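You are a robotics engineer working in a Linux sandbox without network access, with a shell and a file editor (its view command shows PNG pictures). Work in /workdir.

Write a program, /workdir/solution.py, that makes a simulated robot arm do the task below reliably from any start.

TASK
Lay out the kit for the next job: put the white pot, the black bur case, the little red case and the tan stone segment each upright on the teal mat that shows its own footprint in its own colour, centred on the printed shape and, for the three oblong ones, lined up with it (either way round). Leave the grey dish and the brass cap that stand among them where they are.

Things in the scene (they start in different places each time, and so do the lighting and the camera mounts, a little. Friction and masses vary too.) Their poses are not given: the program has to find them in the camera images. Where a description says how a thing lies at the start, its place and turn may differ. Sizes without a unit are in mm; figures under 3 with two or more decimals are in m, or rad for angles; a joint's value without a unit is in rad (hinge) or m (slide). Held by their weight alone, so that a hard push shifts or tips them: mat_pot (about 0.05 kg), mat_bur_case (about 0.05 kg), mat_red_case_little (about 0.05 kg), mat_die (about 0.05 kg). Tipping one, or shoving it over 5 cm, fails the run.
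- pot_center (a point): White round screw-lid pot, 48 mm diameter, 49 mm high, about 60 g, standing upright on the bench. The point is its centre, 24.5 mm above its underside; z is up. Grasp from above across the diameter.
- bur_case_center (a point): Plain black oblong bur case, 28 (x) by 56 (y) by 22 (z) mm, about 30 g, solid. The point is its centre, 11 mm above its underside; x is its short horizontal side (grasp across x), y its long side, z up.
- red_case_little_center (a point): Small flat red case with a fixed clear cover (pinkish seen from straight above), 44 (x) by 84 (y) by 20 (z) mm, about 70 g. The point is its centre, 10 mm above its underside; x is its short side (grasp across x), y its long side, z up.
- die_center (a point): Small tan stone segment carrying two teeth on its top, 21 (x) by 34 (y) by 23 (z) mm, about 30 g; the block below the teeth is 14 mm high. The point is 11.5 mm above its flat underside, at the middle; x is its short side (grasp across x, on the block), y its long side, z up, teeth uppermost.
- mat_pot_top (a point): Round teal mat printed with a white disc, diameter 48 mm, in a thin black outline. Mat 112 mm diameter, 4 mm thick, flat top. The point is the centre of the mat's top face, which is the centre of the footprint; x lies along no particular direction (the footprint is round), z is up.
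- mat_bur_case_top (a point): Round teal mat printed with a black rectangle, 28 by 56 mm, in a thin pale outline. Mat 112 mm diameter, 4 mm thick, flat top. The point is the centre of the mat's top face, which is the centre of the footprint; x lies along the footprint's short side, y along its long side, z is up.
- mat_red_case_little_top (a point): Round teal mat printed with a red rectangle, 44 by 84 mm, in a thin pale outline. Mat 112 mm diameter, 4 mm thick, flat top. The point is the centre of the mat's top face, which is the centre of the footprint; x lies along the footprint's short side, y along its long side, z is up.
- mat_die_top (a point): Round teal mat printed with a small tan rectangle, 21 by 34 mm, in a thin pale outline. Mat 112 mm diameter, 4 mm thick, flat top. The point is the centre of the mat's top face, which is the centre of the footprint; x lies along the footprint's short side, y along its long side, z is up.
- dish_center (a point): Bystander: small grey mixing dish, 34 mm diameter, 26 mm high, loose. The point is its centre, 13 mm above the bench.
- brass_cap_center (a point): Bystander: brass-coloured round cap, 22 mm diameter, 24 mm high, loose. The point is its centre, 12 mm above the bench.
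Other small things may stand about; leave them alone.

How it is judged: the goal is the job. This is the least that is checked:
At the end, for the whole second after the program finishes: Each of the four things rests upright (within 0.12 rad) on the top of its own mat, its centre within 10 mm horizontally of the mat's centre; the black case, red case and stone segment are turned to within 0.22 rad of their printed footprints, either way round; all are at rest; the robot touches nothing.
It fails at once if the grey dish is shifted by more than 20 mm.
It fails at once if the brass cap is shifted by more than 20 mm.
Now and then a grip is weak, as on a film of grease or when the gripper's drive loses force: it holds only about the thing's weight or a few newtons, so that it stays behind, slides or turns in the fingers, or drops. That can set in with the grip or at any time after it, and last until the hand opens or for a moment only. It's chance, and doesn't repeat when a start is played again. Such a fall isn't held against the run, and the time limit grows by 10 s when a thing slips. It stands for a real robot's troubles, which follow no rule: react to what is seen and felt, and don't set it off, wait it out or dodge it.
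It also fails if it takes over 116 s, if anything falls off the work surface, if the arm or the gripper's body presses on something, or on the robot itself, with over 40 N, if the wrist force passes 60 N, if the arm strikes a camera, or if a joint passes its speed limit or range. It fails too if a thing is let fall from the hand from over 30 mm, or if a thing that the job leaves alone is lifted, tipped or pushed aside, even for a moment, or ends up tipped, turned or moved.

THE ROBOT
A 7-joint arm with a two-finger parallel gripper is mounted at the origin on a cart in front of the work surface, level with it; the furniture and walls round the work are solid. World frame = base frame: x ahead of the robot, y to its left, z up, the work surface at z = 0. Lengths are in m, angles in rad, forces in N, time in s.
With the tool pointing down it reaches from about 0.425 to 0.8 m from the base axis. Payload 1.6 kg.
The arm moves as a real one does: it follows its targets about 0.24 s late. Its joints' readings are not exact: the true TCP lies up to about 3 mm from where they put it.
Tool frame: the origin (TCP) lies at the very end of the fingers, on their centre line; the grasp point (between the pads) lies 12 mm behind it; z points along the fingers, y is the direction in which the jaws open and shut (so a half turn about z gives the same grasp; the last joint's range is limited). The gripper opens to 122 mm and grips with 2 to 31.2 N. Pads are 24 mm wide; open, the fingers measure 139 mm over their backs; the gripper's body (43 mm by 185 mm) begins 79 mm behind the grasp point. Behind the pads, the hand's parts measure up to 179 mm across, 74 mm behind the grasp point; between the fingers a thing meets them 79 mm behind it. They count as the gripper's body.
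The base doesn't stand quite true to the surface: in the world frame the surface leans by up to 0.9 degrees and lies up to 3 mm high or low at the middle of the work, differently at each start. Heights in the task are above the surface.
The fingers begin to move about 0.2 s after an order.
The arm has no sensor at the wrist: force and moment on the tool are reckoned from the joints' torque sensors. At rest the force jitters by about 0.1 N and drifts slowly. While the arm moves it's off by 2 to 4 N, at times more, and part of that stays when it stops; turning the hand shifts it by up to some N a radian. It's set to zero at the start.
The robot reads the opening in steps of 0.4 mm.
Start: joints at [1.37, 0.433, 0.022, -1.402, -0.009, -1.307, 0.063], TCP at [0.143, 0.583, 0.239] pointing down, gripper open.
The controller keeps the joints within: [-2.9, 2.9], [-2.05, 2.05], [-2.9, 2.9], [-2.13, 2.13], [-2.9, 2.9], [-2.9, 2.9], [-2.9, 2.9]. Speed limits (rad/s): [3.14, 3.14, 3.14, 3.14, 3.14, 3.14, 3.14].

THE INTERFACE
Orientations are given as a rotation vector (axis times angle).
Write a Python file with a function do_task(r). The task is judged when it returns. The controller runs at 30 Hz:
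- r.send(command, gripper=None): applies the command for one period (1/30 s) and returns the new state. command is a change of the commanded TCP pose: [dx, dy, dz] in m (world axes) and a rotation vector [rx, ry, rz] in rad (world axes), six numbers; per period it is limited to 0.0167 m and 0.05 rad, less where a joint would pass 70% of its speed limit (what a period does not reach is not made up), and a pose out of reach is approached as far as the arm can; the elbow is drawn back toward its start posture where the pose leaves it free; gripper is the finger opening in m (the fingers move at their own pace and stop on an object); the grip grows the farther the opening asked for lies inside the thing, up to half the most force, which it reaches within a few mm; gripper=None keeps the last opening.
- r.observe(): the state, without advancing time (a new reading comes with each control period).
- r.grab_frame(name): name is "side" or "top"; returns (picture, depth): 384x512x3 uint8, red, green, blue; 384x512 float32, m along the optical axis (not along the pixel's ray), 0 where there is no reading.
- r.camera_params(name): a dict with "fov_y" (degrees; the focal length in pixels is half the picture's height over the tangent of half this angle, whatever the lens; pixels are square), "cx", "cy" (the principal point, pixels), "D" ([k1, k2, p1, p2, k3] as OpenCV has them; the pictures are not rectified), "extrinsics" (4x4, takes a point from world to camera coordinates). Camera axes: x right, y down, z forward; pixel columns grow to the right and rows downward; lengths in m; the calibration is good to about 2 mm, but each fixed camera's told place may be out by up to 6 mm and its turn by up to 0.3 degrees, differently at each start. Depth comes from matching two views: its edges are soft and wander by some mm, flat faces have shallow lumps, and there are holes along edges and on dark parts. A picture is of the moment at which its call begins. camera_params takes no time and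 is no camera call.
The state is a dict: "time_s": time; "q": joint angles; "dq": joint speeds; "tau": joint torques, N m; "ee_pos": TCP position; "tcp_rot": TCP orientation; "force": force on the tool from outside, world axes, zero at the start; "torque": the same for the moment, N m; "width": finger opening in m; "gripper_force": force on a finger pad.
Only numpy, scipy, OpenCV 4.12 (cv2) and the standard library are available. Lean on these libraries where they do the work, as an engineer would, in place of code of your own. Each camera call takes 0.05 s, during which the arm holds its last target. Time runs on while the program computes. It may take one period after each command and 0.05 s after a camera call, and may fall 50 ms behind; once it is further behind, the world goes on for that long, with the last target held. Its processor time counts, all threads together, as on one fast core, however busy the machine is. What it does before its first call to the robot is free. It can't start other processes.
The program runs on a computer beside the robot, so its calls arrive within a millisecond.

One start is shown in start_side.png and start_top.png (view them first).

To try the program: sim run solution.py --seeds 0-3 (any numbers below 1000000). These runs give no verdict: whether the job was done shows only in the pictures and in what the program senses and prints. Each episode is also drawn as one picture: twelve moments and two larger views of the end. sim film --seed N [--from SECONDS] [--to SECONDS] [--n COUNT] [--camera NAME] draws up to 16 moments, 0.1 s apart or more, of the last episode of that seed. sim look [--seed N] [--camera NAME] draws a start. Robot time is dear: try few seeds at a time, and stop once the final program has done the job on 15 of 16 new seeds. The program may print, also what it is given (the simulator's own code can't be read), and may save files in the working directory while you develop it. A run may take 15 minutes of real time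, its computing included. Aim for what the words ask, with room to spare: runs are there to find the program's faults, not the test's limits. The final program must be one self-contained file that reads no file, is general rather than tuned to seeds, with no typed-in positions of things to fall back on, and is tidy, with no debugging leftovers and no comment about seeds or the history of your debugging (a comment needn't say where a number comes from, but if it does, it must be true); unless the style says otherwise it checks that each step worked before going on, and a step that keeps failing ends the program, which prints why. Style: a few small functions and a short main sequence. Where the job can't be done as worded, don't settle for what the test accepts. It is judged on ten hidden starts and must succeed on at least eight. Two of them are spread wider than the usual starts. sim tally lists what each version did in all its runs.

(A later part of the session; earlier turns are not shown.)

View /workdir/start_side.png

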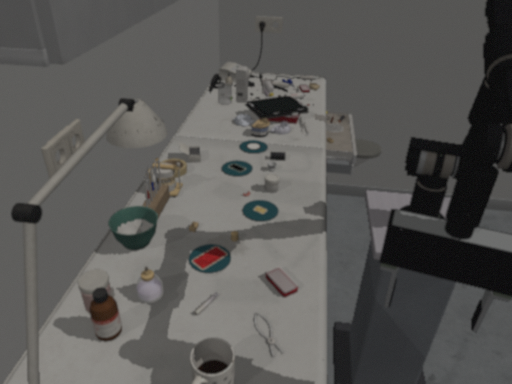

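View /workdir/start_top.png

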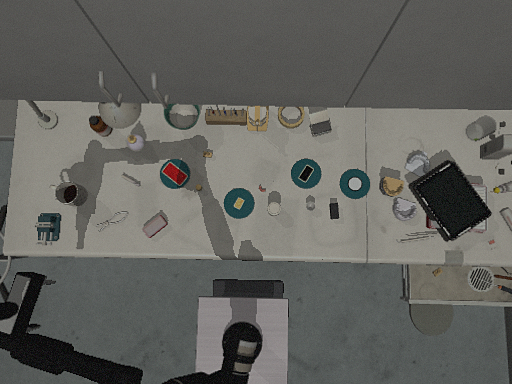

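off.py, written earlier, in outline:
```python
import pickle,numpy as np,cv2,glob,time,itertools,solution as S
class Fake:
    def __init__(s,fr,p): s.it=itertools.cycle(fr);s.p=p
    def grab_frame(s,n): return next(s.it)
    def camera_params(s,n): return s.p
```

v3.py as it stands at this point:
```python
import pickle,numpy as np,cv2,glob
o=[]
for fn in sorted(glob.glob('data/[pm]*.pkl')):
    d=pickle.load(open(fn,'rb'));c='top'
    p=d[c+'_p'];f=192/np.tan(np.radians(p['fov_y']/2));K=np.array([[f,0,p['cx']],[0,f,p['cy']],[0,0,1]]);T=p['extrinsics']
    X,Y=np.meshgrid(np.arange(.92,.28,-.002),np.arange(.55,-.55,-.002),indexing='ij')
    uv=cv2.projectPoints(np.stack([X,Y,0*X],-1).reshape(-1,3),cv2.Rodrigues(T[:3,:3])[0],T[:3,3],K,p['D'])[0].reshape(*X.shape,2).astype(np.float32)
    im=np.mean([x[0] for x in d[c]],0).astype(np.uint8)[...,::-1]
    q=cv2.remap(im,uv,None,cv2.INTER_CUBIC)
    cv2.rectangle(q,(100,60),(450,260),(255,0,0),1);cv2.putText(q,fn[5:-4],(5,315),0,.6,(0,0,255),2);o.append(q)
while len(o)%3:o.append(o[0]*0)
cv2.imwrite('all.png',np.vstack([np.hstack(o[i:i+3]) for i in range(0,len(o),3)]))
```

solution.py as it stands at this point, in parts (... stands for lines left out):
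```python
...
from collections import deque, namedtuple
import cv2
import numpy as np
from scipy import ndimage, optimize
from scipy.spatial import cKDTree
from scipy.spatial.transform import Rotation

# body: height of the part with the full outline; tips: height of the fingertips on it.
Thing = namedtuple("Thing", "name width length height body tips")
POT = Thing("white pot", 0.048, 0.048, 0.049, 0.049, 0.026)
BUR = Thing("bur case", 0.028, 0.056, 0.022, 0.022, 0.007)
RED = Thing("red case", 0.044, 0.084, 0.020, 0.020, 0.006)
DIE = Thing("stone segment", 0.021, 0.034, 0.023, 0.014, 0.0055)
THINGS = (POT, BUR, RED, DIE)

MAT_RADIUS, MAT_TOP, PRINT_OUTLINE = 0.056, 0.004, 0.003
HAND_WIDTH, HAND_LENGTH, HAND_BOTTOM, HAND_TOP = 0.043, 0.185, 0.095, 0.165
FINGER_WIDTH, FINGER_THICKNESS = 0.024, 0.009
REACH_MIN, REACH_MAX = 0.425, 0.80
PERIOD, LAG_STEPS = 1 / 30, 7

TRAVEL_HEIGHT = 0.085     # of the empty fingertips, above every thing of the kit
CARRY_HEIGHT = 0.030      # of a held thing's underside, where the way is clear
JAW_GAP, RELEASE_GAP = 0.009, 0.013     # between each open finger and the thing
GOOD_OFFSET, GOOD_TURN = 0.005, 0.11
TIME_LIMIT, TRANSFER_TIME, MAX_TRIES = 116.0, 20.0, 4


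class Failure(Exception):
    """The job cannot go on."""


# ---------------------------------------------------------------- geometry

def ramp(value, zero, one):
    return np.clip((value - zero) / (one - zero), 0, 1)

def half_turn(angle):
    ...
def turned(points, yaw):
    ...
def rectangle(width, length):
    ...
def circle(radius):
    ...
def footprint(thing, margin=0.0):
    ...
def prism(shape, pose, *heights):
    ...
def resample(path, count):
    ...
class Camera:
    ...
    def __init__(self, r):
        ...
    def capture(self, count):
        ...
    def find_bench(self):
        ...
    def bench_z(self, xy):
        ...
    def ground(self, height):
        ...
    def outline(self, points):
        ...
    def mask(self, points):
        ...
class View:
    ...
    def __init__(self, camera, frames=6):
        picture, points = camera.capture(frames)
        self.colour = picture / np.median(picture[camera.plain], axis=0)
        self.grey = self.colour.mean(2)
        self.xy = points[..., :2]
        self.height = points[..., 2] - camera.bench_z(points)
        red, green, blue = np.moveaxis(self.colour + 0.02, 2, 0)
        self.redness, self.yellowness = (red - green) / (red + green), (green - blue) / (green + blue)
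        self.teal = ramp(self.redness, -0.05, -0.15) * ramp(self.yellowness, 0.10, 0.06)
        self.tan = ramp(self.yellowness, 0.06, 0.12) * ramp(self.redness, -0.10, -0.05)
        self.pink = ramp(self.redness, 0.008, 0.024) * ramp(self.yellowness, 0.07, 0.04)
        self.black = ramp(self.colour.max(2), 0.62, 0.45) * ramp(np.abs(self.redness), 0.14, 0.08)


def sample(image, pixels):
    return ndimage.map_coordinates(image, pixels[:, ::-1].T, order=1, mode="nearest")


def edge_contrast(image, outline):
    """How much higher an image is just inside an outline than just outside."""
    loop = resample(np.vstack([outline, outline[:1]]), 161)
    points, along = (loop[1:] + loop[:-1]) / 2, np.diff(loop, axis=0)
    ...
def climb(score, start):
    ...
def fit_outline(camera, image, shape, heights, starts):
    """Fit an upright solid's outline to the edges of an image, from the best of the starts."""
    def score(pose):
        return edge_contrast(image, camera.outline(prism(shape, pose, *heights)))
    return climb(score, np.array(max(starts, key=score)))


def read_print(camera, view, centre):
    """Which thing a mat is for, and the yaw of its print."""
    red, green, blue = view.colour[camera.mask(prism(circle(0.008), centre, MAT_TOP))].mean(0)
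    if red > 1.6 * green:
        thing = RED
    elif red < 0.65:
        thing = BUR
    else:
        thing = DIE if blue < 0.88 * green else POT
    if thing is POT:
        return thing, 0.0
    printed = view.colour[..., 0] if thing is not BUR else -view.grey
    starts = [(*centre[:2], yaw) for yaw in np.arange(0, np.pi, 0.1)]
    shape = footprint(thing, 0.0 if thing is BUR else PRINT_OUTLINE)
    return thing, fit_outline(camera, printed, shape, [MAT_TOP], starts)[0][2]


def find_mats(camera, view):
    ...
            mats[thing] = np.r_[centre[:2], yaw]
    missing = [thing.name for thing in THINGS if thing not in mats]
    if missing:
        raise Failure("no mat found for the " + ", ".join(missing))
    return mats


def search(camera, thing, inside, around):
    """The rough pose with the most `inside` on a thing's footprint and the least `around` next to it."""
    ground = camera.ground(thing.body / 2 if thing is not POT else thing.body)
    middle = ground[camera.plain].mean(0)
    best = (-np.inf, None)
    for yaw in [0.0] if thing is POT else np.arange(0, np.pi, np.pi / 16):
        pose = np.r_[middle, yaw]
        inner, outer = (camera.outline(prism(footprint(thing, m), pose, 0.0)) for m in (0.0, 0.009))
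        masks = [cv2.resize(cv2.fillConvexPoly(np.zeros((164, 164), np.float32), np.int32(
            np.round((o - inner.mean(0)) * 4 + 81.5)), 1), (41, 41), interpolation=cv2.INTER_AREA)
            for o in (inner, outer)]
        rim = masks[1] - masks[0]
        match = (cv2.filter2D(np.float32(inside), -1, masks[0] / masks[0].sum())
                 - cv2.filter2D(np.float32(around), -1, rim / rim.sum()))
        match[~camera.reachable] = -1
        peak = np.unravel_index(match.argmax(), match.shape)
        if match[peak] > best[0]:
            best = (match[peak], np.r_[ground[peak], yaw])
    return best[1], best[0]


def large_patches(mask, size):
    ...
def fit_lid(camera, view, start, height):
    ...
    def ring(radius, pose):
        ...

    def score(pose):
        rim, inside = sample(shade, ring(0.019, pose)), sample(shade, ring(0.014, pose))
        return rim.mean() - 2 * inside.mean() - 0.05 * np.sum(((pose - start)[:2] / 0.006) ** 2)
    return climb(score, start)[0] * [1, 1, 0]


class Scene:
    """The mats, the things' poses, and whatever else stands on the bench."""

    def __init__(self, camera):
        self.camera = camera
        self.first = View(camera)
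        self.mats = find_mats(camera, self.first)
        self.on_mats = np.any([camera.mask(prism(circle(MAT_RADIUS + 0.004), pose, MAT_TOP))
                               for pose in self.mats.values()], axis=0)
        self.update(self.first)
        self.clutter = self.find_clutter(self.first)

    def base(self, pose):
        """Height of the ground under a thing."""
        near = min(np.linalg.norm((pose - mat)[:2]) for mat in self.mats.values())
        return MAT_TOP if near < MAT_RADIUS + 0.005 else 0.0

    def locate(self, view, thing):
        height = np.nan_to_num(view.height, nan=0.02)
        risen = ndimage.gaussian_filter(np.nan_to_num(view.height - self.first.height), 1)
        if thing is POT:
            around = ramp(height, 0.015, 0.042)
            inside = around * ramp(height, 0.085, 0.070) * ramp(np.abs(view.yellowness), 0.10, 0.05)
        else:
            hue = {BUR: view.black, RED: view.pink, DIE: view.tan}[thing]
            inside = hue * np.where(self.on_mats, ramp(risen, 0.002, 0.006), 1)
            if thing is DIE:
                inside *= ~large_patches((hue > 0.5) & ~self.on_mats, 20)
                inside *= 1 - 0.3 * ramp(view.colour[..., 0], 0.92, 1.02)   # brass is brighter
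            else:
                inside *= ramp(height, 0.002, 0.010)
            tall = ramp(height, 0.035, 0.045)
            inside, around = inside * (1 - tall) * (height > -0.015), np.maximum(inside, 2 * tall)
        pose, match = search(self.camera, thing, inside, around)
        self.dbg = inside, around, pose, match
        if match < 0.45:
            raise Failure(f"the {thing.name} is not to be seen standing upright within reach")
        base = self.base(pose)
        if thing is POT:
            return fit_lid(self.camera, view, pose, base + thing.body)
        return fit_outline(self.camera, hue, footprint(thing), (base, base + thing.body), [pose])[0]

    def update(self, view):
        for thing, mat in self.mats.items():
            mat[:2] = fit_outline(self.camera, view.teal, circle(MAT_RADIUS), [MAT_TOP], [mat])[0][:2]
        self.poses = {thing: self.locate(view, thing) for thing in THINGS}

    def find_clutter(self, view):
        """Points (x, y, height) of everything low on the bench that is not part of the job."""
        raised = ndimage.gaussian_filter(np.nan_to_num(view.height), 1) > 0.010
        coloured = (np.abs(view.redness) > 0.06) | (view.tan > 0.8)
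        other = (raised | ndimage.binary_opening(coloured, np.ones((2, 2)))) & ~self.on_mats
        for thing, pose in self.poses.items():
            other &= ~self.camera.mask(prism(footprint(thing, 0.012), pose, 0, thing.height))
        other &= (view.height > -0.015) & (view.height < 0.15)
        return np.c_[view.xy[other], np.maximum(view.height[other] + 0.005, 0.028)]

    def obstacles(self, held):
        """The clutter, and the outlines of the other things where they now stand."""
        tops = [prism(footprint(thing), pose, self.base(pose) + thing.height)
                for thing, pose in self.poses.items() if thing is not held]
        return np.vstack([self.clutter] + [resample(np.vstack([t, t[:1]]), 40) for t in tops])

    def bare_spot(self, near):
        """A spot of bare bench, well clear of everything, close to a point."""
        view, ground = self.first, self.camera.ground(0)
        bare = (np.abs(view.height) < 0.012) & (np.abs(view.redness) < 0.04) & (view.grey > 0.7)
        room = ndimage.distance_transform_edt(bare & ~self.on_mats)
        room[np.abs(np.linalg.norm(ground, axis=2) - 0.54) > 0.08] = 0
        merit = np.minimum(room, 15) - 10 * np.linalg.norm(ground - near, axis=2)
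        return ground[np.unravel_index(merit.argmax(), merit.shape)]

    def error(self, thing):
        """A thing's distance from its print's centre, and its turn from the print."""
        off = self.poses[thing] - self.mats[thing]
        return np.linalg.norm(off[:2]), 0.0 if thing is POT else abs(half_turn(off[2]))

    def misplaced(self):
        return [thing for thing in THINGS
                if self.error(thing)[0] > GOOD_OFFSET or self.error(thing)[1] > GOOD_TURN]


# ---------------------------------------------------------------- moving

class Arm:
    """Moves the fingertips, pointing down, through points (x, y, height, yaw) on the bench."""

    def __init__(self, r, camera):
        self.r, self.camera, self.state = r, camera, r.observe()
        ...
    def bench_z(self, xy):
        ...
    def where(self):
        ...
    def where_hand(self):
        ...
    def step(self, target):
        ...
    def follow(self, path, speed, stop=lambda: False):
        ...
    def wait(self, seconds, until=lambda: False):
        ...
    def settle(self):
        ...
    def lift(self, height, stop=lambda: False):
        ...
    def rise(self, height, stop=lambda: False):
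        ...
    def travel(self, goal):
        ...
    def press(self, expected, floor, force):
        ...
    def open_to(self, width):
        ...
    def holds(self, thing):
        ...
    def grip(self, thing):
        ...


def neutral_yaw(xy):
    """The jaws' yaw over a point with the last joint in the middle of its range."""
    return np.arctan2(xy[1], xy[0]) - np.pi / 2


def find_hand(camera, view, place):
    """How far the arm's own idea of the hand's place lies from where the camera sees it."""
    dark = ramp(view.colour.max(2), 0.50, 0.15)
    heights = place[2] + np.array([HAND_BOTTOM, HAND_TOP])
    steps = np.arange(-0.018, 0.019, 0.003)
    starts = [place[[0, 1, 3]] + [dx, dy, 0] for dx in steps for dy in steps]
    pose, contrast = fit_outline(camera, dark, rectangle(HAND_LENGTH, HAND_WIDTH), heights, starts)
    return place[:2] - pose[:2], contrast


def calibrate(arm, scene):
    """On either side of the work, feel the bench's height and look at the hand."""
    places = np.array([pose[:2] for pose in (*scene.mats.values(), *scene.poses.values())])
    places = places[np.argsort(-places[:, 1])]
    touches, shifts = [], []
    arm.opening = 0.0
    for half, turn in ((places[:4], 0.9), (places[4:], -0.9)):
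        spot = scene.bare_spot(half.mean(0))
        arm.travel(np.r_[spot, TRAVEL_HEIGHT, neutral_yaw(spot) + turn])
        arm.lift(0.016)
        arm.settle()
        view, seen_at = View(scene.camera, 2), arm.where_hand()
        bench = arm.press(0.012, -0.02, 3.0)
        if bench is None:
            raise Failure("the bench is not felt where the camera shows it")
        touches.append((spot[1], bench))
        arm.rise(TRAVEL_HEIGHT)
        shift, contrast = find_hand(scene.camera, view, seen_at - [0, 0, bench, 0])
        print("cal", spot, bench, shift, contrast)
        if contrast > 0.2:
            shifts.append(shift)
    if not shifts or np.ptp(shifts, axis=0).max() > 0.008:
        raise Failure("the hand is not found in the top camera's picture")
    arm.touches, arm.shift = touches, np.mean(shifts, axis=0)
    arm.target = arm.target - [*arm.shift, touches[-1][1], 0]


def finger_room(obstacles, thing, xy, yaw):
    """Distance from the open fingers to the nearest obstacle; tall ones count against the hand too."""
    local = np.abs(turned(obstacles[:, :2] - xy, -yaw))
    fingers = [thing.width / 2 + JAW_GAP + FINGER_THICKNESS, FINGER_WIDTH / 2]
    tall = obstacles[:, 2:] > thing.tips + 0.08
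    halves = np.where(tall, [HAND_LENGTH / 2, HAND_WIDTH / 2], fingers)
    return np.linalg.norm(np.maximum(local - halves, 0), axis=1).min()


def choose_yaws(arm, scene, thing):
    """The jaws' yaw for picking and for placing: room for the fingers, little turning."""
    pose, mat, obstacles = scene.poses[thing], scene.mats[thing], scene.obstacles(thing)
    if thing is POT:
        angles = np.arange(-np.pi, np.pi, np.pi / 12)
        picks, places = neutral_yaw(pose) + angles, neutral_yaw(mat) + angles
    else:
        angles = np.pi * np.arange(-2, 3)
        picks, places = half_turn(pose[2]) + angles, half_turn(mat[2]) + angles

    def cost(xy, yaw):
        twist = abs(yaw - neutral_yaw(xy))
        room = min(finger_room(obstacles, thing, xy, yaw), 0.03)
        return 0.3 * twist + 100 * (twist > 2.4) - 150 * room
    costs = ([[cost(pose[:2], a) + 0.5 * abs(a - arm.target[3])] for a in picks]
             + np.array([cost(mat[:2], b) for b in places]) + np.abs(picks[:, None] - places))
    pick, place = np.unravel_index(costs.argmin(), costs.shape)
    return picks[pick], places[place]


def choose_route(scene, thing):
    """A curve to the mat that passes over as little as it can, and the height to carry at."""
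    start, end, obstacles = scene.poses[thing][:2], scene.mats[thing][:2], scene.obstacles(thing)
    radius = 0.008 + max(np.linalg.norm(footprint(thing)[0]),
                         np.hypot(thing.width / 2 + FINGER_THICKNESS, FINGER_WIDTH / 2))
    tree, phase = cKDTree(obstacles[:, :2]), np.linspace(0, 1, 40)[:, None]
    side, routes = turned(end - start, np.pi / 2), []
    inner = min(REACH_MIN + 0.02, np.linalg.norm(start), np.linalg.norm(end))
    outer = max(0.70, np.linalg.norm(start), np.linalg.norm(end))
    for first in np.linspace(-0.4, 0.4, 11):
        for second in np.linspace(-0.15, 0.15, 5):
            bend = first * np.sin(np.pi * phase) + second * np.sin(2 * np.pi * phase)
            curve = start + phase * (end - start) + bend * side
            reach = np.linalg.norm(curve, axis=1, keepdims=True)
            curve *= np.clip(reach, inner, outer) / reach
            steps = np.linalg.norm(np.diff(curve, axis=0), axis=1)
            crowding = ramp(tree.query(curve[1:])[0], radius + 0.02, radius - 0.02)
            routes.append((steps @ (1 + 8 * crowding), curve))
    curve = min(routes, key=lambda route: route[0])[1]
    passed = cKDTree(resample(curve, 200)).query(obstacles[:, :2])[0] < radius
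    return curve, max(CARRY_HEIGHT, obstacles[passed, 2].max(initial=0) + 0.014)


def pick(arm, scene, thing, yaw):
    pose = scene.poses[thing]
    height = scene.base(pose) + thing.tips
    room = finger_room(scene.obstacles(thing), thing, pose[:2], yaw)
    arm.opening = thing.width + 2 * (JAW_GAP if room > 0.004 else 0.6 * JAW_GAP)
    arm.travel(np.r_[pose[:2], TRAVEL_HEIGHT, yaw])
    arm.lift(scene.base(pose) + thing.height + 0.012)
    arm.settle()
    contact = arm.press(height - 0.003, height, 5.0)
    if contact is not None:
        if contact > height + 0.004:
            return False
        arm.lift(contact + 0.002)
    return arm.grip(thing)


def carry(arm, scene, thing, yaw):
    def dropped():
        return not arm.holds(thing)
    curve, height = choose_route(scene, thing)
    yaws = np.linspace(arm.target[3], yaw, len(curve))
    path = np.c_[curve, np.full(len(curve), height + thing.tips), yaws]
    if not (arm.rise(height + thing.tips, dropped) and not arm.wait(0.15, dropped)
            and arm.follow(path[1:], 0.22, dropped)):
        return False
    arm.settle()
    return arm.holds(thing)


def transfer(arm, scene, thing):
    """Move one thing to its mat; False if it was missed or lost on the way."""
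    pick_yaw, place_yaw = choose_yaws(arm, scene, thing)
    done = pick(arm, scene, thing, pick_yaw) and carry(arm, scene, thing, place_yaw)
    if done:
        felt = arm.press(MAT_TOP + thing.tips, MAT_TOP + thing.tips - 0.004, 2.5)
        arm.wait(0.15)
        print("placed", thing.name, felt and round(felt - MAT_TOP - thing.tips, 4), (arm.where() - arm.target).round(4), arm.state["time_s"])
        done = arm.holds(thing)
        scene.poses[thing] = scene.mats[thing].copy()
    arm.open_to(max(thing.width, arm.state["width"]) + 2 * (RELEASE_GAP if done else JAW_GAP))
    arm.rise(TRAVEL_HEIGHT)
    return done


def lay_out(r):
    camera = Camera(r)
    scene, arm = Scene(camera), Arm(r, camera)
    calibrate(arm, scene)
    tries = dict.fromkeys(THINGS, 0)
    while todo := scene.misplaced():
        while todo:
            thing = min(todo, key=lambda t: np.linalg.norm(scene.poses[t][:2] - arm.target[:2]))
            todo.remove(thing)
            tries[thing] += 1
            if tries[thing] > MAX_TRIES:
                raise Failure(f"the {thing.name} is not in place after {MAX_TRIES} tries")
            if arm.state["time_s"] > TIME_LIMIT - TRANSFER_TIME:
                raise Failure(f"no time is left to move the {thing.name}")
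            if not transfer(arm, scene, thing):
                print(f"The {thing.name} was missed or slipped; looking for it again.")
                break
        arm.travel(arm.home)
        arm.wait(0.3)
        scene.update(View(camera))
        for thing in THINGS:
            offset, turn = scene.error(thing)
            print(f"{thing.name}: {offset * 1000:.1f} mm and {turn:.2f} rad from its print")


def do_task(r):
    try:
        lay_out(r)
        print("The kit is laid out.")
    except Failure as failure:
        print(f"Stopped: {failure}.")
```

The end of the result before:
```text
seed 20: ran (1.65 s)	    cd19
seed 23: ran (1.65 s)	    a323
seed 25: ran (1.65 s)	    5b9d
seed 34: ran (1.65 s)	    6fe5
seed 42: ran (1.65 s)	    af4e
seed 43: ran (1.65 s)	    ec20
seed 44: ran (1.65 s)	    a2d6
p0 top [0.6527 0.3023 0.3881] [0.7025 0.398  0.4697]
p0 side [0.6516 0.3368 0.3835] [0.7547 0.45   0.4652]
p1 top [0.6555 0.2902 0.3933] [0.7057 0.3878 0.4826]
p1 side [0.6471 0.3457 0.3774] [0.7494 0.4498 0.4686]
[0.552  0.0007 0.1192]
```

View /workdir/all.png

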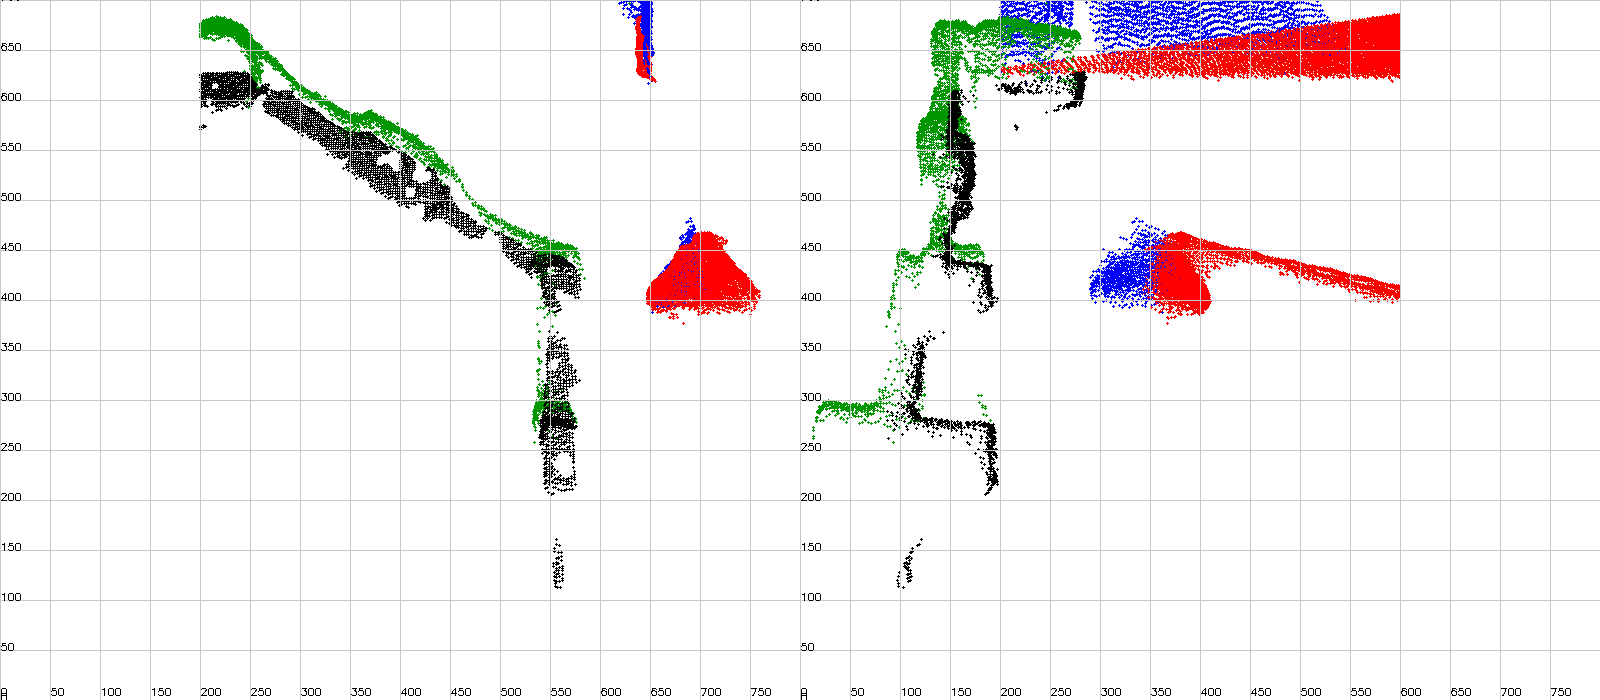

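```bash
cd /workdir; python3 - <<'E'
s=open('solution.py').read()
def rep(a,b):
    global s
    assert s.count(a)==1,a
    s=s.replace(a,b)
def between(a,b,new):
    global s
    i=s.index(a);j=s.index(b,i) if b else len(s);s=s[:i]+new+s[j:]
rep("0.049, 0.049, 0.026)","0.049, 0.049, 0.024)")
between("TRAVEL_HEIGHT =","\n\nclass Failure",'''TRAVEL_HEIGHT = 0.072                   # of the empty fingertips, above every thing of the kit
CARRY_HEIGHT = 0.030                    # of a held thing's underside, where the way is clear
LOW_CLUTTER = 0.028                     # least height assumed for clutter: depth flattens small things
JAW_GAP, RELEASE_GAP = 0.009, 0.013     # between each open finger and the thing
GOOD_OFFSET, GOOD_TURN = 0.005, 0.11    # a thing further than this from its print is moved again
TIME_LIMIT, SLIP_ALLOWANCE, TRANSFER_TIME, MAX_TRIES = 116.0, 10.0, 18.0, 4
''')
between("def read_print(","def search(",'''def find_discs(camera, view):
    """Poses of the four largest teal discs."""
    teal = ndimage.binary_closing((view.teal > 0.5) & (np.abs(view.height) < 0.025), iterations=2)
    depth = ndimage.distance_transform_edt(ndimage.binary_fill_holes(teal)) * camera.reachable
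    ground, discs = camera.ground(MAT_TOP), []
    for _ in THINGS:
        start = (*ground[np.unravel_index(depth.argmax(), depth.shape)], 0.0)
        pose, contrast = fit_outline(camera, view.teal, circle(MAT_RADIUS), [MAT_TOP], [start])
        if contrast < 0.4:
            raise Failure("fewer than four mats are to be seen")
        depth[camera.mask(prism(circle(MAT_RADIUS), pose, MAT_TOP))] = 0
        discs.append(pose * [1, 1, 0])
    return discs


def find_mats(camera, view):
    """The pose of each thing's mat. The prints are told apart by comparing them with each other."""
    discs, mats = find_discs(camera, view), {}
    for thing, trait in ((RED, view.redness), (DIE, view.yellowness), (BUR, -view.grey), (POT, view.grey)):
        middles = [camera.mask(prism(circle(0.009), disc, MAT_TOP)) for disc in discs]
        mats[thing] = mat = discs.pop(np.argmax([trait[middle].mean() for middle in middles]))
        if thing is not POT:
            image, margin = (trait, 0.0) if thing is BUR else (view.colour[..., 0], PRINT_OUTLINE)
            starts = [(*mat[:2], yaw) for yaw in np.arange(0, np.pi, 0.1)]
            mat[2] = fit_outline(camera, image, footprint(thing, margin), [MAT_TOP], starts)[0][2]
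    return mats


def template(camera, shape, pose, size=41):
    """A small, smooth-edged picture of a flat shape as the camera would see it."""
    outline = camera.outline(prism(shape, pose, 0.0))
    corners = np.int32(np.round((outline - outline.mean(0)) * 4 + 2 * size - 0.5))
    fine = cv2.fillConvexPoly(np.zeros((4 * size, 4 * size), np.float32), corners, 1)
    return cv2.resize(fine, (size, size), interpolation=cv2.INTER_AREA)


''')
between("        pose = np.r_[middle, yaw]","        match[~camera",'''        core = template(camera, footprint(thing), np.r_[middle, yaw])
        rim = template(camera, footprint(thing, 0.009), np.r_[middle, yaw]) - core
        match = (cv2.filter2D(np.float32(inside), -1, core / core.sum())
                 - cv2.filter2D(np.float32(around), -1, rim / rim.sum()))
''')
between("class Scene:","    def bare_spot",'''class Scene:
    """The mats, the things' poses, and whatever else stands on the bench."""

    def __init__(self, camera):
        self.camera = camera
        self.first = View(camera)
        self.mats = find_mats(camera, self.first)
        self.on_mats = np.any([camera.mask(prism(circle(MAT_RADIUS + 0.004), pose, MAT_TOP))
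                               for pose in self.mats.values()], axis=0)
        self.others = np.zeros_like(self.on_mats)
        self.update(self.first)
        self.others, self.clutter = self.find_clutter(self.first)

    def base(self, pose):
        """Height of the ground under a thing."""
        near = min(np.linalg.norm((pose - mat)[:2]) for mat in self.mats.values())
        return MAT_TOP if near < MAT_RADIUS + 0.005 else 0.0

    def evidence(self, view, thing):
        """How well each pixel fits being part of a thing, and how ill it fits lying next to it."""
        height = np.nan_to_num(view.height, nan=0.02)
        if thing is POT:
            raised = ramp(height, 0.015, 0.042)
            return raised * ramp(height, 0.085, 0.070) * ramp(np.abs(view.yellowness), 0.10, 0.05), raised
        # On a mat, only the rise since the first look tells a thing from its print.
        risen = ndimage.gaussian_filter(np.nan_to_num(view.height - self.first.height), 1)
        inside = view.hues[thing] * np.where(self.on_mats, ramp(risen, 0.002, 0.006), 1)
        if thing is DIE:
            inside *= ~large_patches((view.hues[DIE] > 0.5) & ~self.on_mats, 20)
            inside *= 1 - 0.3 * ramp(view.colour[..., 0], 0.92, 1.02)    # brass is brighter
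        else:
            inside *= ramp(height, 0.002, 0.010)
        tall = ramp(height, 0.035, 0.045)
        return inside * (1 - tall) * (height > -0.015), np.maximum(inside, 2 * tall)

    def locate(self, view, thing):
        inside, around = self.evidence(view, thing)
        pose, match = search(self.camera, thing, inside * ~self.others, around)
        if match < 0.42:
            raise Failure(f"the {thing.name} is not to be seen within reach")
        base, image = self.base(pose), view.hues.get(thing)
        if thing is POT:
            return fit_lid(self.camera, view, pose, base + thing.body)
        if thing is BUR:    # count only what is as dark as the case itself, not its shadow
            own = np.median(view.grey[self.camera.mask(prism(footprint(BUR, -0.006), pose, BUR.body))])
            image = image * ramp(view.grey, own + 0.30, own + 0.08)
        return fit_outline(self.camera, image, footprint(thing), (base, base + thing.body), [pose])[0]

    def update(self, view):
        for mat in self.mats.values():
            mat[:2] = fit_outline(self.camera, view.teal, circle(MAT_RADIUS), [MAT_TOP], [mat])[0][:2]
        self.poses = {thing: self.locate(view, thing) for thing in THINGS}

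    def find_clutter(self, view):
        """Pixels and points (x, y, height) of what is not part of the job; the bench's edge has height 0."""
        raised = ndimage.gaussian_filter(np.nan_to_num(view.height), 1) > 0.010
        coloured = (np.abs(view.redness) > 0.06) | (view.hues[DIE] > 0.8)
        others = (raised | ndimage.binary_opening(coloured, np.ones((2, 2)))) & ~self.on_mats
        for thing, pose in self.poses.items():
            others &= ~self.camera.mask(prism(footprint(thing, 0.012), pose, 0, thing.height))
        others &= (view.height > -0.015) & (view.height < 0.15)
        edge = (view.height < -0.03) & ndimage.binary_dilation(self.camera.plain, iterations=6)
        return others, np.vstack([
            np.c_[view.xy[others], np.maximum(view.height[others] + 0.005, LOW_CLUTTER)],
            np.c_[self.camera.ground(0)[edge], np.zeros(edge.sum())]])

    def obstacles(self, held=None):
        """The clutter, and the outlines of the things not held, where they now stand."""
        tops = [prism(footprint(thing), pose, self.base(pose) + thing.height)
                for thing, pose in self.poses.items() if thing is not held]
        return np.vstack([self.clutter] + [resample(np.vstack([t, t[:1]]), 40) for t in tops])

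''')
between("        self.tan = ","\n\ndef sample",'''        self.hues = {
            DIE: ramp(self.yellowness, 0.06, 0.12) * ramp(self.redness, -0.10, -0.05),
            RED: ramp(self.redness, 0.008, 0.024) * ramp(self.yellowness, 0.07, 0.04),
            BUR: ramp(self.colour.max(2), 0.68, 0.50) * ramp(np.abs(self.redness), 0.14, 0.08)}
''')
between("# ---------------------------------------------------------------- moving",None,'''def find_hand(camera, view, place):
    """How far the arm's own idea of the hand's place lies from where the camera sees it."""
    dark = ramp(view.colour.max(2), 0.60, 0.15)
    heights = place[2] + np.array([HAND_BOTTOM, HAND_TOP])
    steps = np.arange(-0.021, 0.022, 0.003)
    starts = [place[[0, 1, 3]] + [dx, dy, 0] for dx in steps for dy in steps]
    pose, contrast = fit_outline(camera, dark, rectangle(HAND_LENGTH, HAND_WIDTH), heights, starts)
    if contrast < 0.12:
        raise Failure("the hand is not found in the top camera's picture")
    return place[:2] - pose[:2]


# ---------------------------------------------------------------- moving

def neutral_yaw(xy):
    """The jaws' yaw over a point with the last joint in the middle of its range."""
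    return np.arctan2(xy[1], xy[0]) - np.pi / 2


class Arm:
    """Moves the fingertips, pointing down, through places (x, y, height, yaw) over the bench."""

    def __init__(self, r, camera):
        self.r, self.camera, self.state = r, camera, r.observe()
        self.offsets = np.zeros((1, 4))     # rows, by rising y: y, then arm's x, y, z less camera's
        self.sent = np.array(self.state["ee_pos"])
        self.sent_rotation = self.rotation()
        self.trim = np.zeros(3)
        self.opening = None
        self.target = self.home = self.where()
        self.recent = deque([self.target] * 12, maxlen=12)
        self.forces = deque([0.0] * 3, maxlen=3)

    def rotation(self):
        return Rotation.from_rotvec(self.state["tcp_rot"])

    def offset(self, place):
        """What to add to bench coordinates to get the arm's."""
        offset = [np.interp(place[1], self.offsets[:, 0], column) for column in self.offsets.T[1:]]
        return offset + np.r_[0, 0, self.camera.bench_z(place)]

    def set_offsets(self, offsets):
        before = self.offset(self.target)
        self.offsets = offsets[np.argsort(offsets[:, 0])]
        self.target = self.target + np.r_[before - self.offset(self.target), 0]

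    def where(self):
        """The measured place of the fingertips. Yaw is unwrapped about the last joint's zero."""
        position, jaws = np.array(self.state["ee_pos"]), self.rotation().apply([0, 1, 0])
        rough = neutral_yaw(position) - self.state["q"][6]
        yaw = rough + half_turn(np.arctan2(jaws[1], jaws[0]) - rough)
        return np.r_[position - self.offset(position), yaw]

    def where_hand(self):
        """The same, but with x and y under the middle of the hand, which may lean a little."""
        lean = self.rotation().apply([0, 0, -(HAND_BOTTOM + HAND_TOP) / 2])
        return self.where() + [lean[0], lean[1], 0, 0]

    def step(self, target):
        """One control period. Along axes that have come to rest, the tracking error is trimmed off."""
        self.target = np.array(target, float)
        self.recent.append(self.target)
        spread = np.ptp(self.recent, axis=0)
        resting = np.array([spread[:2].max(), spread[:2].max(), spread[:3].max()]) < 0.002
        error = np.clip((self.target - self.where())[:3], -0.003, 0.003)
        self.trim = np.clip(self.trim + 0.06 * resting * error, -0.015, 0.015)
        if spread[[0, 1, 3]].max() < 0.002:
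            self.sent_rotation = (self.rotation() * self.sent_rotation.inv()) ** 0.04 * self.sent_rotation
        position = self.target[:3] + self.offset(self.target) + self.trim
        rotation = Rotation.from_euler("xz", [np.pi, self.target[3] + np.pi / 2])
        turn = (rotation * self.sent_rotation.inv()).as_rotvec()
        self.state = self.r.send(np.r_[position - self.sent, turn], self.opening)
        self.sent, self.sent_rotation = position, rotation
        self.forces.append(self.state["force"][2])

    def at_height(self, height):
        return np.r_[self.target[:2], height, self.target[3]]

    def follow(self, path, speed, stop=lambda: False):
        """Run smoothly through a path from the present target; False if stopped on the way."""
        path = np.vstack([self.target, path])
        steps = np.linalg.norm(np.diff(path, axis=0) * [1, 1, 1, speed / 1.2], axis=1)
        along = np.r_[0, np.cumsum(steps)]
        duration = max(1.6 * along[-1] / speed, 2.0 * np.sqrt(along[-1]), 0.2)
        for phase in np.linspace(0, 1, int(duration / PERIOD) + 2)[1:]:
            at = along[-1] * (1 - np.cos(np.pi * phase)) / 2
            self.step([np.interp(at, along, column) for column in path.T])
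            if stop():
                return False
        return True

    def wait(self, seconds, until=lambda: False):
        for _ in range(round(seconds / PERIOD)):
            self.step(self.target)
            if until():
                return True
        return False

    def hover(self, height):
        """Go straight to a height and wait for the fingertips to arrive."""
        if abs(height - self.target[2]) > 0.0005:
            self.follow([self.at_height(height)], 0.2)
        self.wait(0.3)
        self.wait(1.0, lambda: np.linalg.norm((self.where() - self.target)[:3]) < 0.001)

    def rise(self, height, stop=lambda: False):
        """Leave the ground, gathering speed slowly: a brisk reversal swings the hand sideways."""
        speed = 0.012
        while (left := height - self.target[2]) > 1e-6 and not stop():
            speed = min(speed * 1.11, 0.16, np.sqrt(0.8 * left))
            self.step(self.at_height(self.target[2] + min(speed * PERIOD, left)))
        return not stop()

    def press(self, expected, floor, force):
        """Sink to a floor height, creeping near the expected one; the height of a contact, or None."""
        history, speed, arrived = deque([np.mean(self.forces)] * 20, maxlen=20), 0.01, 0
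        while arrived < LAG_STEPS + 3:
            speed = min(speed * 1.15, np.clip(3 * (self.target[2] - expected), 0.011, 0.04))
            self.step(self.at_height(max(self.target[2] - speed * PERIOD, floor)))
            arrived += self.target[2] == floor
            history.append(np.mean(self.forces))
            if history[-1] - np.median(history) > force:
                contact = self.where()[2]
                self.step(self.at_height(contact + 0.0005))
                return contact
        return None

    def grip(self, thing):
        """Close on a thing; True if what is met has its width."""
        self.opening = thing.width - 0.018
        self.wait(1.0, lambda: self.state["gripper_force"] > 8)
        self.wait(0.2)
        return abs(self.state["width"] - thing.width) < 0.005

    def empty(self):
        return self.state["width"] < self.opening + 0.003

    def release(self, width):
        self.opening = width
        if not self.wait(2.0, lambda: self.state["width"] > width - 0.002):
            raise Failure("the fingers do not open")


# ---------------------------------------------------------------- planning

def gaps(obstacles, xy, yaw, halves):
    """Distance of each obstacle from a rectangle with these half sides, along and across the jaws."""
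    local = np.abs(turned(obstacles[:, :2] - xy, -yaw))
    return np.linalg.norm(np.maximum(local - halves, 0), axis=1)


def finger_room(obstacles, thing, xy, yaw):
    """Distance from the open fingers to the nearest obstacle; tall ones count against the hand too."""
    obstacles = obstacles[obstacles[:, 2] > 0]
    fingers = [thing.width / 2 + JAW_GAP + FINGER_THICKNESS, FINGER_WIDTH / 2]
    tall = obstacles[:, 2:] > thing.tips + 0.08
    return gaps(obstacles, xy, yaw, np.where(tall, [HAND_LENGTH / 2, HAND_WIDTH / 2], fingers)).min()


def choose_yaws(scene, thing, present_yaw):
    """The jaws' yaw for picking and for placing: room for the fingers, little turning."""
    pose, mat, obstacles = scene.poses[thing], scene.mats[thing], scene.obstacles(thing)
    if thing is POT:
        angles = np.arange(-np.pi, np.pi, np.pi / 12)
        picks, places = neutral_yaw(pose) + angles, neutral_yaw(mat) + angles
    else:
        angles = np.pi * np.arange(-2, 3)
        picks, places = half_turn(pose[2]) + angles, half_turn(mat[2]) + angles

    def cost(xy, yaw):
        twist = abs(yaw - neutral_yaw(xy))
        room = min(finger_room(obstacles, thing, xy, yaw), 0.03)
        return 0.3 * twist + 100 * (twist > 2.4) - 150 * room
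    costs = ([[cost(pose[:2], a) + 0.5 * abs(a - present_yaw)] for a in picks]
             + np.array([cost(mat[:2], b) for b in places]) + np.abs(picks[:, None] - places))
    first, second = np.unravel_index(costs.argmin(), costs.shape)
    return picks[first], places[second]


def plan_carry(scene, thing, yaws):
    """A level path to the mat that passes over as little as it can, since the thing may drop."""
    start, end, obstacles = scene.poses[thing][:2], scene.mats[thing][:2], scene.obstacles(thing)
    halves = np.array([thing.width / 2 + FINGER_THICKNESS, thing.length / 2])
    radius, tree = np.linalg.norm(halves) + 0.005, cKDTree(obstacles[:, :2])
    phase, side, routes = np.linspace(0, 1, 60)[:, None], turned(end - start, np.pi / 2), []
    ends = np.linalg.norm([start, end], axis=1)
    for bow in np.linspace(-0.4, 0.4, 11):
        for wave in np.linspace(-0.15, 0.15, 5):
            bend = bow * np.sin(np.pi * phase) + wave * np.sin(2 * np.pi * phase)
            curve = start + phase * (end - start) + bend * side
            reach = np.linalg.norm(curve, axis=1, keepdims=True)
            curve *= np.clip(reach, min(REACH_MIN + 0.02, *ends), max(0.68, *ends)) / reach
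            crowding = ramp(tree.query(curve[1:])[0], radius + 0.02, radius - 0.02)
            routes.append((np.linalg.norm(np.diff(curve, axis=0), axis=1) @ (1 + 8 * crowding), curve))
    path = np.c_[min(routes, key=lambda route: route[0])[1], phase, np.linspace(*yaws, len(phase))]
    passed = np.min([gaps(obstacles, p[:2], p[3], halves) for p in path], axis=0) < 0.012
    clearance = 0.010 + 0.15 * thing.length
    path[:, 2] = thing.tips + max(CARRY_HEIGHT, obstacles[passed, 2].max(initial=0) + clearance)
    return path


def plan_travel(scene, start, goal):
    """An arc round the base for the empty hand. At long reach it keeps low, under what hangs there."""
    ends = np.array([start, goal])
    ends[:, :2] = np.c_[np.hypot(ends[:, 0], ends[:, 1]), np.arctan2(ends[:, 1], ends[:, 0])]
    phase = np.linspace(0, 1, 80)
    radius, bearing, _, yaw = (ends[0] + phase[:, None] * (ends[1] - ends[0])).T
    radius -= min(1.0, np.ptp(bearing)) * np.sin(np.pi * phase) * np.maximum(radius - 0.55, 0)
    xy, far = radius[:, None] * np.c_[np.cos(bearing), np.sin(bearing)], ramp(radius, 0.62, 0.68)
    height = np.full_like(phase, TRAVEL_HEIGHT)
    if far.any():
        obstacles = scene.obstacles()
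        passed = cKDTree(xy[far > 0]).query(obstacles[:, :2])[0] < 0.055
        height -= far * max(0, TRAVEL_HEIGHT - 0.012 - obstacles[passed, 2].max(initial=LOW_CLUTTER))
    height += (max(start[2] - TRAVEL_HEIGHT, 0) * (1 - phase) ** 3
               + max(goal[2] - TRAVEL_HEIGHT, 0) * phase ** 3)
    return np.c_[xy, height, yaw]


# ---------------------------------------------------------------- the job

def travel(arm, scene, goal):
    path = plan_travel(scene, arm.target, goal)
    arm.rise(path[0, 2])
    arm.follow(path[1:], 0.42)


def calibrate(arm, scene):
    """On either side of the work, feel the bench's height and look at the hand."""
    places = np.array([pose[:2] for pose in (*scene.mats.values(), *scene.poses.values())])
    places = places[np.argsort(-places[:, 1])]
    offsets, bench, doubt = [], 0.0, 0.020
    arm.opening = 0.0
    for half, twist in ((places[:4], 0.9), (places[4:], -0.9)):
        spot = scene.bare_spot(half.mean(0))
        travel(arm, scene, np.r_[spot, TRAVEL_HEIGHT + bench, neutral_yaw(spot) + twist])
        arm.hover(bench + doubt + 0.004)
        view, place = View(scene.camera, 2), arm.where_hand()
        bench, doubt = arm.press(bench + doubt / 2, bench - doubt - 0.005, 3.0), 0.007
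        if bench is None:
            raise Failure("the bench is not felt where the camera shows it")
        arm.rise(TRAVEL_HEIGHT + bench)
        offsets.append([spot[1], *find_hand(scene.camera, view, place - [0, 0, bench, 0]), bench])
    if np.ptp(offsets, axis=0)[1:].max() > 0.010:
        raise Failure("the two checks of the camera against the arm disagree")
    arm.set_offsets(np.array(offsets))


def pick(arm, scene, thing, yaw):
    pose = scene.poses[thing]
    height = scene.base(pose) + thing.tips
    room = finger_room(scene.obstacles(thing), thing, pose[:2], yaw)
    arm.opening = thing.width + 2 * JAW_GAP * (1.0 if room > 0.004 else 0.6)
    travel(arm, scene, np.r_[pose[:2], height, yaw])
    arm.hover(scene.base(pose) + thing.height + 0.012)
    contact = arm.press(height - 0.003, height, 5.0)
    if contact is not None:
        if contact > height + 0.004:
            return False
        arm.hover(contact + 0.002)
    return arm.grip(thing)


def deliver(arm, path, thing):
    """Carry the held thing along a path and set it down; False as soon as the fingers lose it."""
    if not arm.rise(path[0, 2], arm.empty) or arm.wait(0.15, arm.empty):
        return False
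    if not arm.follow(path[1:], 0.22, arm.empty):
        return False
    arm.hover(path[-1, 2])
    if arm.empty():
        return False
    arm.press(MAT_TOP + thing.tips, MAT_TOP + thing.tips - 0.004, 2.5)
    return not arm.wait(0.15, arm.empty)


def transfer(arm, scene, thing):
    """Move one thing to its mat and let go; returns "placed", "missed" or "slipped"."""
    yaws = choose_yaws(scene, thing, arm.target[3])
    path = plan_carry(scene, thing, yaws)
    if not pick(arm, scene, thing, yaws[0]):
        outcome = "missed"
    else:
        outcome = "placed" if deliver(arm, path, thing) else "slipped"
    if outcome == "placed":
        arm.release(thing.width + 2 * RELEASE_GAP)
        scene.poses[thing] = scene.mats[thing].copy()
    else:
        arm.release(max(thing.width + JAW_GAP, arm.state["width"] + 0.004))
        scene.poses[thing] = arm.target[[0, 1, 3]]
    return outcome


def inspect(arm, scene):
    """Take the arm out of the picture and find everything again, with a second look if need be."""
    travel(arm, scene, arm.home)
    arm.wait(0.3)
    try:
        scene.update(View(scene.camera))
    except Failure:
        arm.wait(1.0)
        scene.update(View(scene.camera, 10))


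def lay_out(r):
    camera = Camera(r)
    scene, arm = Scene(camera), Arm(r, camera)
    calibrate(arm, scene)
    tries, deadline = dict.fromkeys(THINGS, 0), TIME_LIMIT
    while todo := scene.misplaced():
        outcome = "placed"
        while todo and outcome == "placed":
            thing = min(todo, key=lambda t: np.linalg.norm(scene.poses[t][:2] - arm.target[:2]))
            todo.remove(thing)
            tries[thing] += 1
            if tries[thing] > MAX_TRIES or arm.state["time_s"] > deadline - TRANSFER_TIME:
                arm.rise(TRAVEL_HEIGHT)
                raise Failure(f"no tries or no time left to put the {thing.name} in place")
            outcome = transfer(arm, scene, thing)
            deadline += SLIP_ALLOWANCE * (outcome == "slipped")
            print(f"{arm.state['time_s']:.0f} s: {thing.name} {outcome}")
        inspect(arm, scene)
    return scene


def do_task(r):
    try:
        scene = lay_out(r)
    except Failure as failure:
        print(f"Stopped: {failure}.")
        return
    for thing in THINGS:
        offset, turn = scene.error(thing)
        print(f"The {thing.name} lies {offset * 1000:.1f} mm and {turn:.2f} rad from its print.")
''')
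open('solution.py','w').write(s)
E
cat > off2.py <<'E'
from off import *
import sys
rows=[]
def shade(fr,rng,cam,sc):
    m=np.ones((384,512),np.float32);u,v=np.meshgrid(np.arange(512),np.arange(384))
    for th in S.THINGS:
      for p in (sc.poses[th],sc.mats[th]):
        c=cam.outline(S.prism(S.circle(.01),p,.02)).mean(0);a=rng.uniform(0,7)
        m[(np.hypot(u-c[0],v-c[1])<24)&((u-c[0])*np.cos(a)+(v-c[1])*np.sin(a)>rng.uniform(-8,4))]=.62
    return [((f[0]*m[...,None]).astype(np.uint8),f[1]) for f in fr]
rng=np.random.default_rng(0)
for fn in sorted(glob.glob('data/[pm]*.pkl')):
    d=pickle.load(open(fn,'rb'));cam=S.Camera(Fake(d['top'],d['top_p']))
    try: sc=S.Scene(cam)
    except S.Failure as e: print(fn,e);continue
    print(fn[5:-4].ljust(6),end=' ');o=[];hs=[]
    for th in S.THINGS:
        ev,ar=sc.evidence(sc.first,th);p0,m=S.search(cam,th,ev,ar);p=sc.poses[th]
        ev=ev*~cam.mask(S.prism(S.footprint(th,.012),p,0,th.height))
        print('|%.2f %.2f'%(m,S.search(cam,th,ev,ar)[1]),end=' ')
        o.append(crop(cam,sc.first,[cam.outline(S.prism(S.footprint(th),p,*([th.body] if th is S.POT else [0,th.body])))]))
        y=S.choose_yaws(sc,th,-1.5);hs.append((round(1e3*(S.plan_carry(sc,th,y)[0,2]-th.tips)),round(1e3*S.finger_room(sc.obstacles(th),th,p[:2],y[0]))))
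    for th in S.THINGS:
        p=sc.mats[th];o.append(crop(cam,sc.first,[cam.outline(S.prism(x,p,.004)) for x in (S.footprint(th),S.circle(.056))]))
    try:
        s2=S.Scene(S.Camera(Fake(shade(d['top'],rng,cam,sc),d['top_p'])))
        print(' shadow',[round(1e3*float(np.linalg.norm((s2.poses[t]-sc.poses[t])[:2])),1) for t in S.THINGS],'mat %.1f %.2f'%(max(1e3*np.linalg.norm((s2.mats[t]-sc.mats[t])[:2]) for t in S.THINGS),max(abs(S.half_turn((s2.mats[t]-sc.mats[t])[2])) for t in S.THINGS)),end=' ')
    except S.Failure as e: print(e,end='')
    print(hs)
    if fn[6:-4] in 'cd19 a323 5b9d 6fe5 af4e ec20 a2d6 7cbf'.split(): rows.append(np.vstack(o))
cv2.imwrite('all.png',np.hstack(rows))
E
python3 off2.py
```

View /workdir/all.png

```text
m2     |0.76 0.36 |0.78 0.32 |0.75 0.08 |0.70 0.41  shadow [0.4, 0.7, 0.1, 0.0] mat 0.1 0.01 [(30, 233), (30, 55), (30, 22), (30, 59)]
p0     |0.77 0.31 |0.84 0.43 |0.81 0.07 |0.65 0.38  shadow [0.9, 0.7, 0.1, 0.0] mat 0.2 0.02 [(45, 127), (30, 43), (30, 26), (30, 19)]
p0d87  |0.74 0.33 |0.83 0.37 |0.84 0.07 |0.58 0.38  shadow [4.7, 1.3, 0.1, 2.3] mat 0.1 0.02 [(40, 92), (30, 58), (30, 91), (30, 82)]
p0f7b  |0.75 0.30 |0.79 0.44 |0.75 0.10 |0.67 0.39  shadow [0.8, 0.5, 0.1, 0.0] mat 0.1 0.00 [(45, 56), (30, 74), (51, 78), (30, 70)]
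p1     |0.77 0.35 |0.87 0.29 |0.81 0.10 |0.68 0.40  shadow [0.7, 0.5, 0.1, 0.1] mat 0.1 0.01 [(30, 53), (30, 58), (30, 22), (43, 52)]
p1142  |0.75 0.29 |0.83 0.38 |0.84 0.21 |0.62 0.40  shadow [0.9, 0.5, 0.1, 0.0] mat 0.1 0.01 [(30, 73), (30, 108), (30, 44), (30, 36)]
p2a6a  |0.76 0.41 |0.83 0.28 |0.71 0.05 |0.57 0.34  shadow [0.1, 0.5, 0.0, 0.0] mat 0.2 0.02 [(30, 44), (30, 85), (30, 53), (30, 57)]
p316b  |0.76 0.27 |0.81 0.41 |0.87 0.34 |0.65 0.43  shadow [6.0, 0.6, 0.1, 0.1] mat 0.1 0.00 [(37, 23), (30, 99), (30, 12), (30, 31)]
p508c  |0.76 0.24 |0.83 0.35 |0.74 0.12 |0.66 0.38  shadow [0.9, 0.7, 0.0, 0.1] mat 0.1 0.01 [(30, 73), (30, 95), (30, 57), (30, 34)]
p5b9d  |0.72 0.37 |0.86 0.41 |0.50 0.04 |0.49 0.38  shadow [0.3, 0.6, 0.0, 0.4] mat 0.1 0.00 [(30, 36), (30, 85), (51, 139), (30, 71)]
p646a  |0.65 0.34 |0.81 0.42 |0.66 0.12 |0.55 0.37  shadow [7.1, 0.8, 0.0, 0.0] mat 0.1 0.01 [(30, 31), (30, 181), (46, 55), (64, 75)]
p6fe5  |0.72 0.34 |0.84 0.41 |0.79 0.28 |0.52 0.34  shadow [7.3, 0.4, 0.1, 0.0] mat 0.2 0.02 [(30, 76), (46, 105), (30, 26), (30, 74)]
p7350  |0.71 0.30 |0.87 0.40 |0.85 0.07 |0.62 0.41  shadow [0.3, 0.6, 0.1, 0.2] mat 0.2 0.01 [(30, 45), (30, 193), (30, 45), (30, 46)]
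p7cbf  |0.73 0.40 |0.81 0.40 |0.83 0.07 |0.64 0.41  shadow [7.5, 0.6, 0.1, 0.1] mat 0.1 0.01 [(30, 31), (30, 98), (30, 61), (37, 71)]
p9fc5  |0.76 0.30 |0.83 0.33 |0.85 0.13 |0.66 0.41  shadow [0.7, 0.8, 0.1, 0.0] mat 0.1 0.00 [(39, 59), (30, 68), (30, 83), (30, 107)]
pa2d6  |0.75 0.32 |0.83 0.25 |0.46 0.14 |0.67 0.38  shadow [0.5, 0.9, 0.0, 0.0] mat 0.1 0.01 [(30, 43), (30, 59), (51, 23), (30, 47)]
pa323  |0.68 0.34 |0.85 0.23 |0.76 0.06 |0.66 0.40  shadow [0.6, 0.4, 0.0, 0.1] mat 0.1 0.01 [(30, 69), (30, 79), (30, 63), (64, 95)]
pa35d  |0.77 0.20 |0.84 0.31 |0.79 0.40 |0.74 0.44  shadow [1.0, 0.7, 0.0, 0.0] mat 0.1 0.04 [(30, 64), (30, 133), (30, 107), (30, 69)]
paf4e  |0.74 0.29 |0.87 0.29 |0.76 0.06 |0.53 0.42  shadow [0.2, 0.2, 0.1, 0.0] mat 0.2 0.01 [(30, 40), (46, 26), (30, 97), (30, 22)]
pba38  |0.75 0.35 |0.81 0.32 |0.85 0.06 |0.55 0.35  shadow [0.8, 0.7, 0.0, 0.0] mat 0.1 0.01 [(30, 86), (30, 126), (72, 88), (30, 73)]
pcc26  |0.74 0.33 |0.83 0.41 |0.70 0.06 |0.68 0.41  shadow [0.3, 0.2, 0.0, 0.0] mat 0.1 0.01 [(30, 49), (30, 53), (30, 101), (30, 36)]
pcd19  |0.74 0.33 |0.82 0.38 |0.79 0.03 |0.67 0.44  shadow [1.3, 1.1, 0.0, 0.0] mat 0.1 0.01 [(30, 94), (30, 102), (30, 57), (30, 62)]
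pec20  |0.73 0.32 |0.80 0.38 |0.70 0.42 |0.67 0.41  shadow [1.0, 1.0, 0.0, 0.1] mat 0.1 0.01 [(30, 33), (30, 26), (30, 66), (30, 85)]
```

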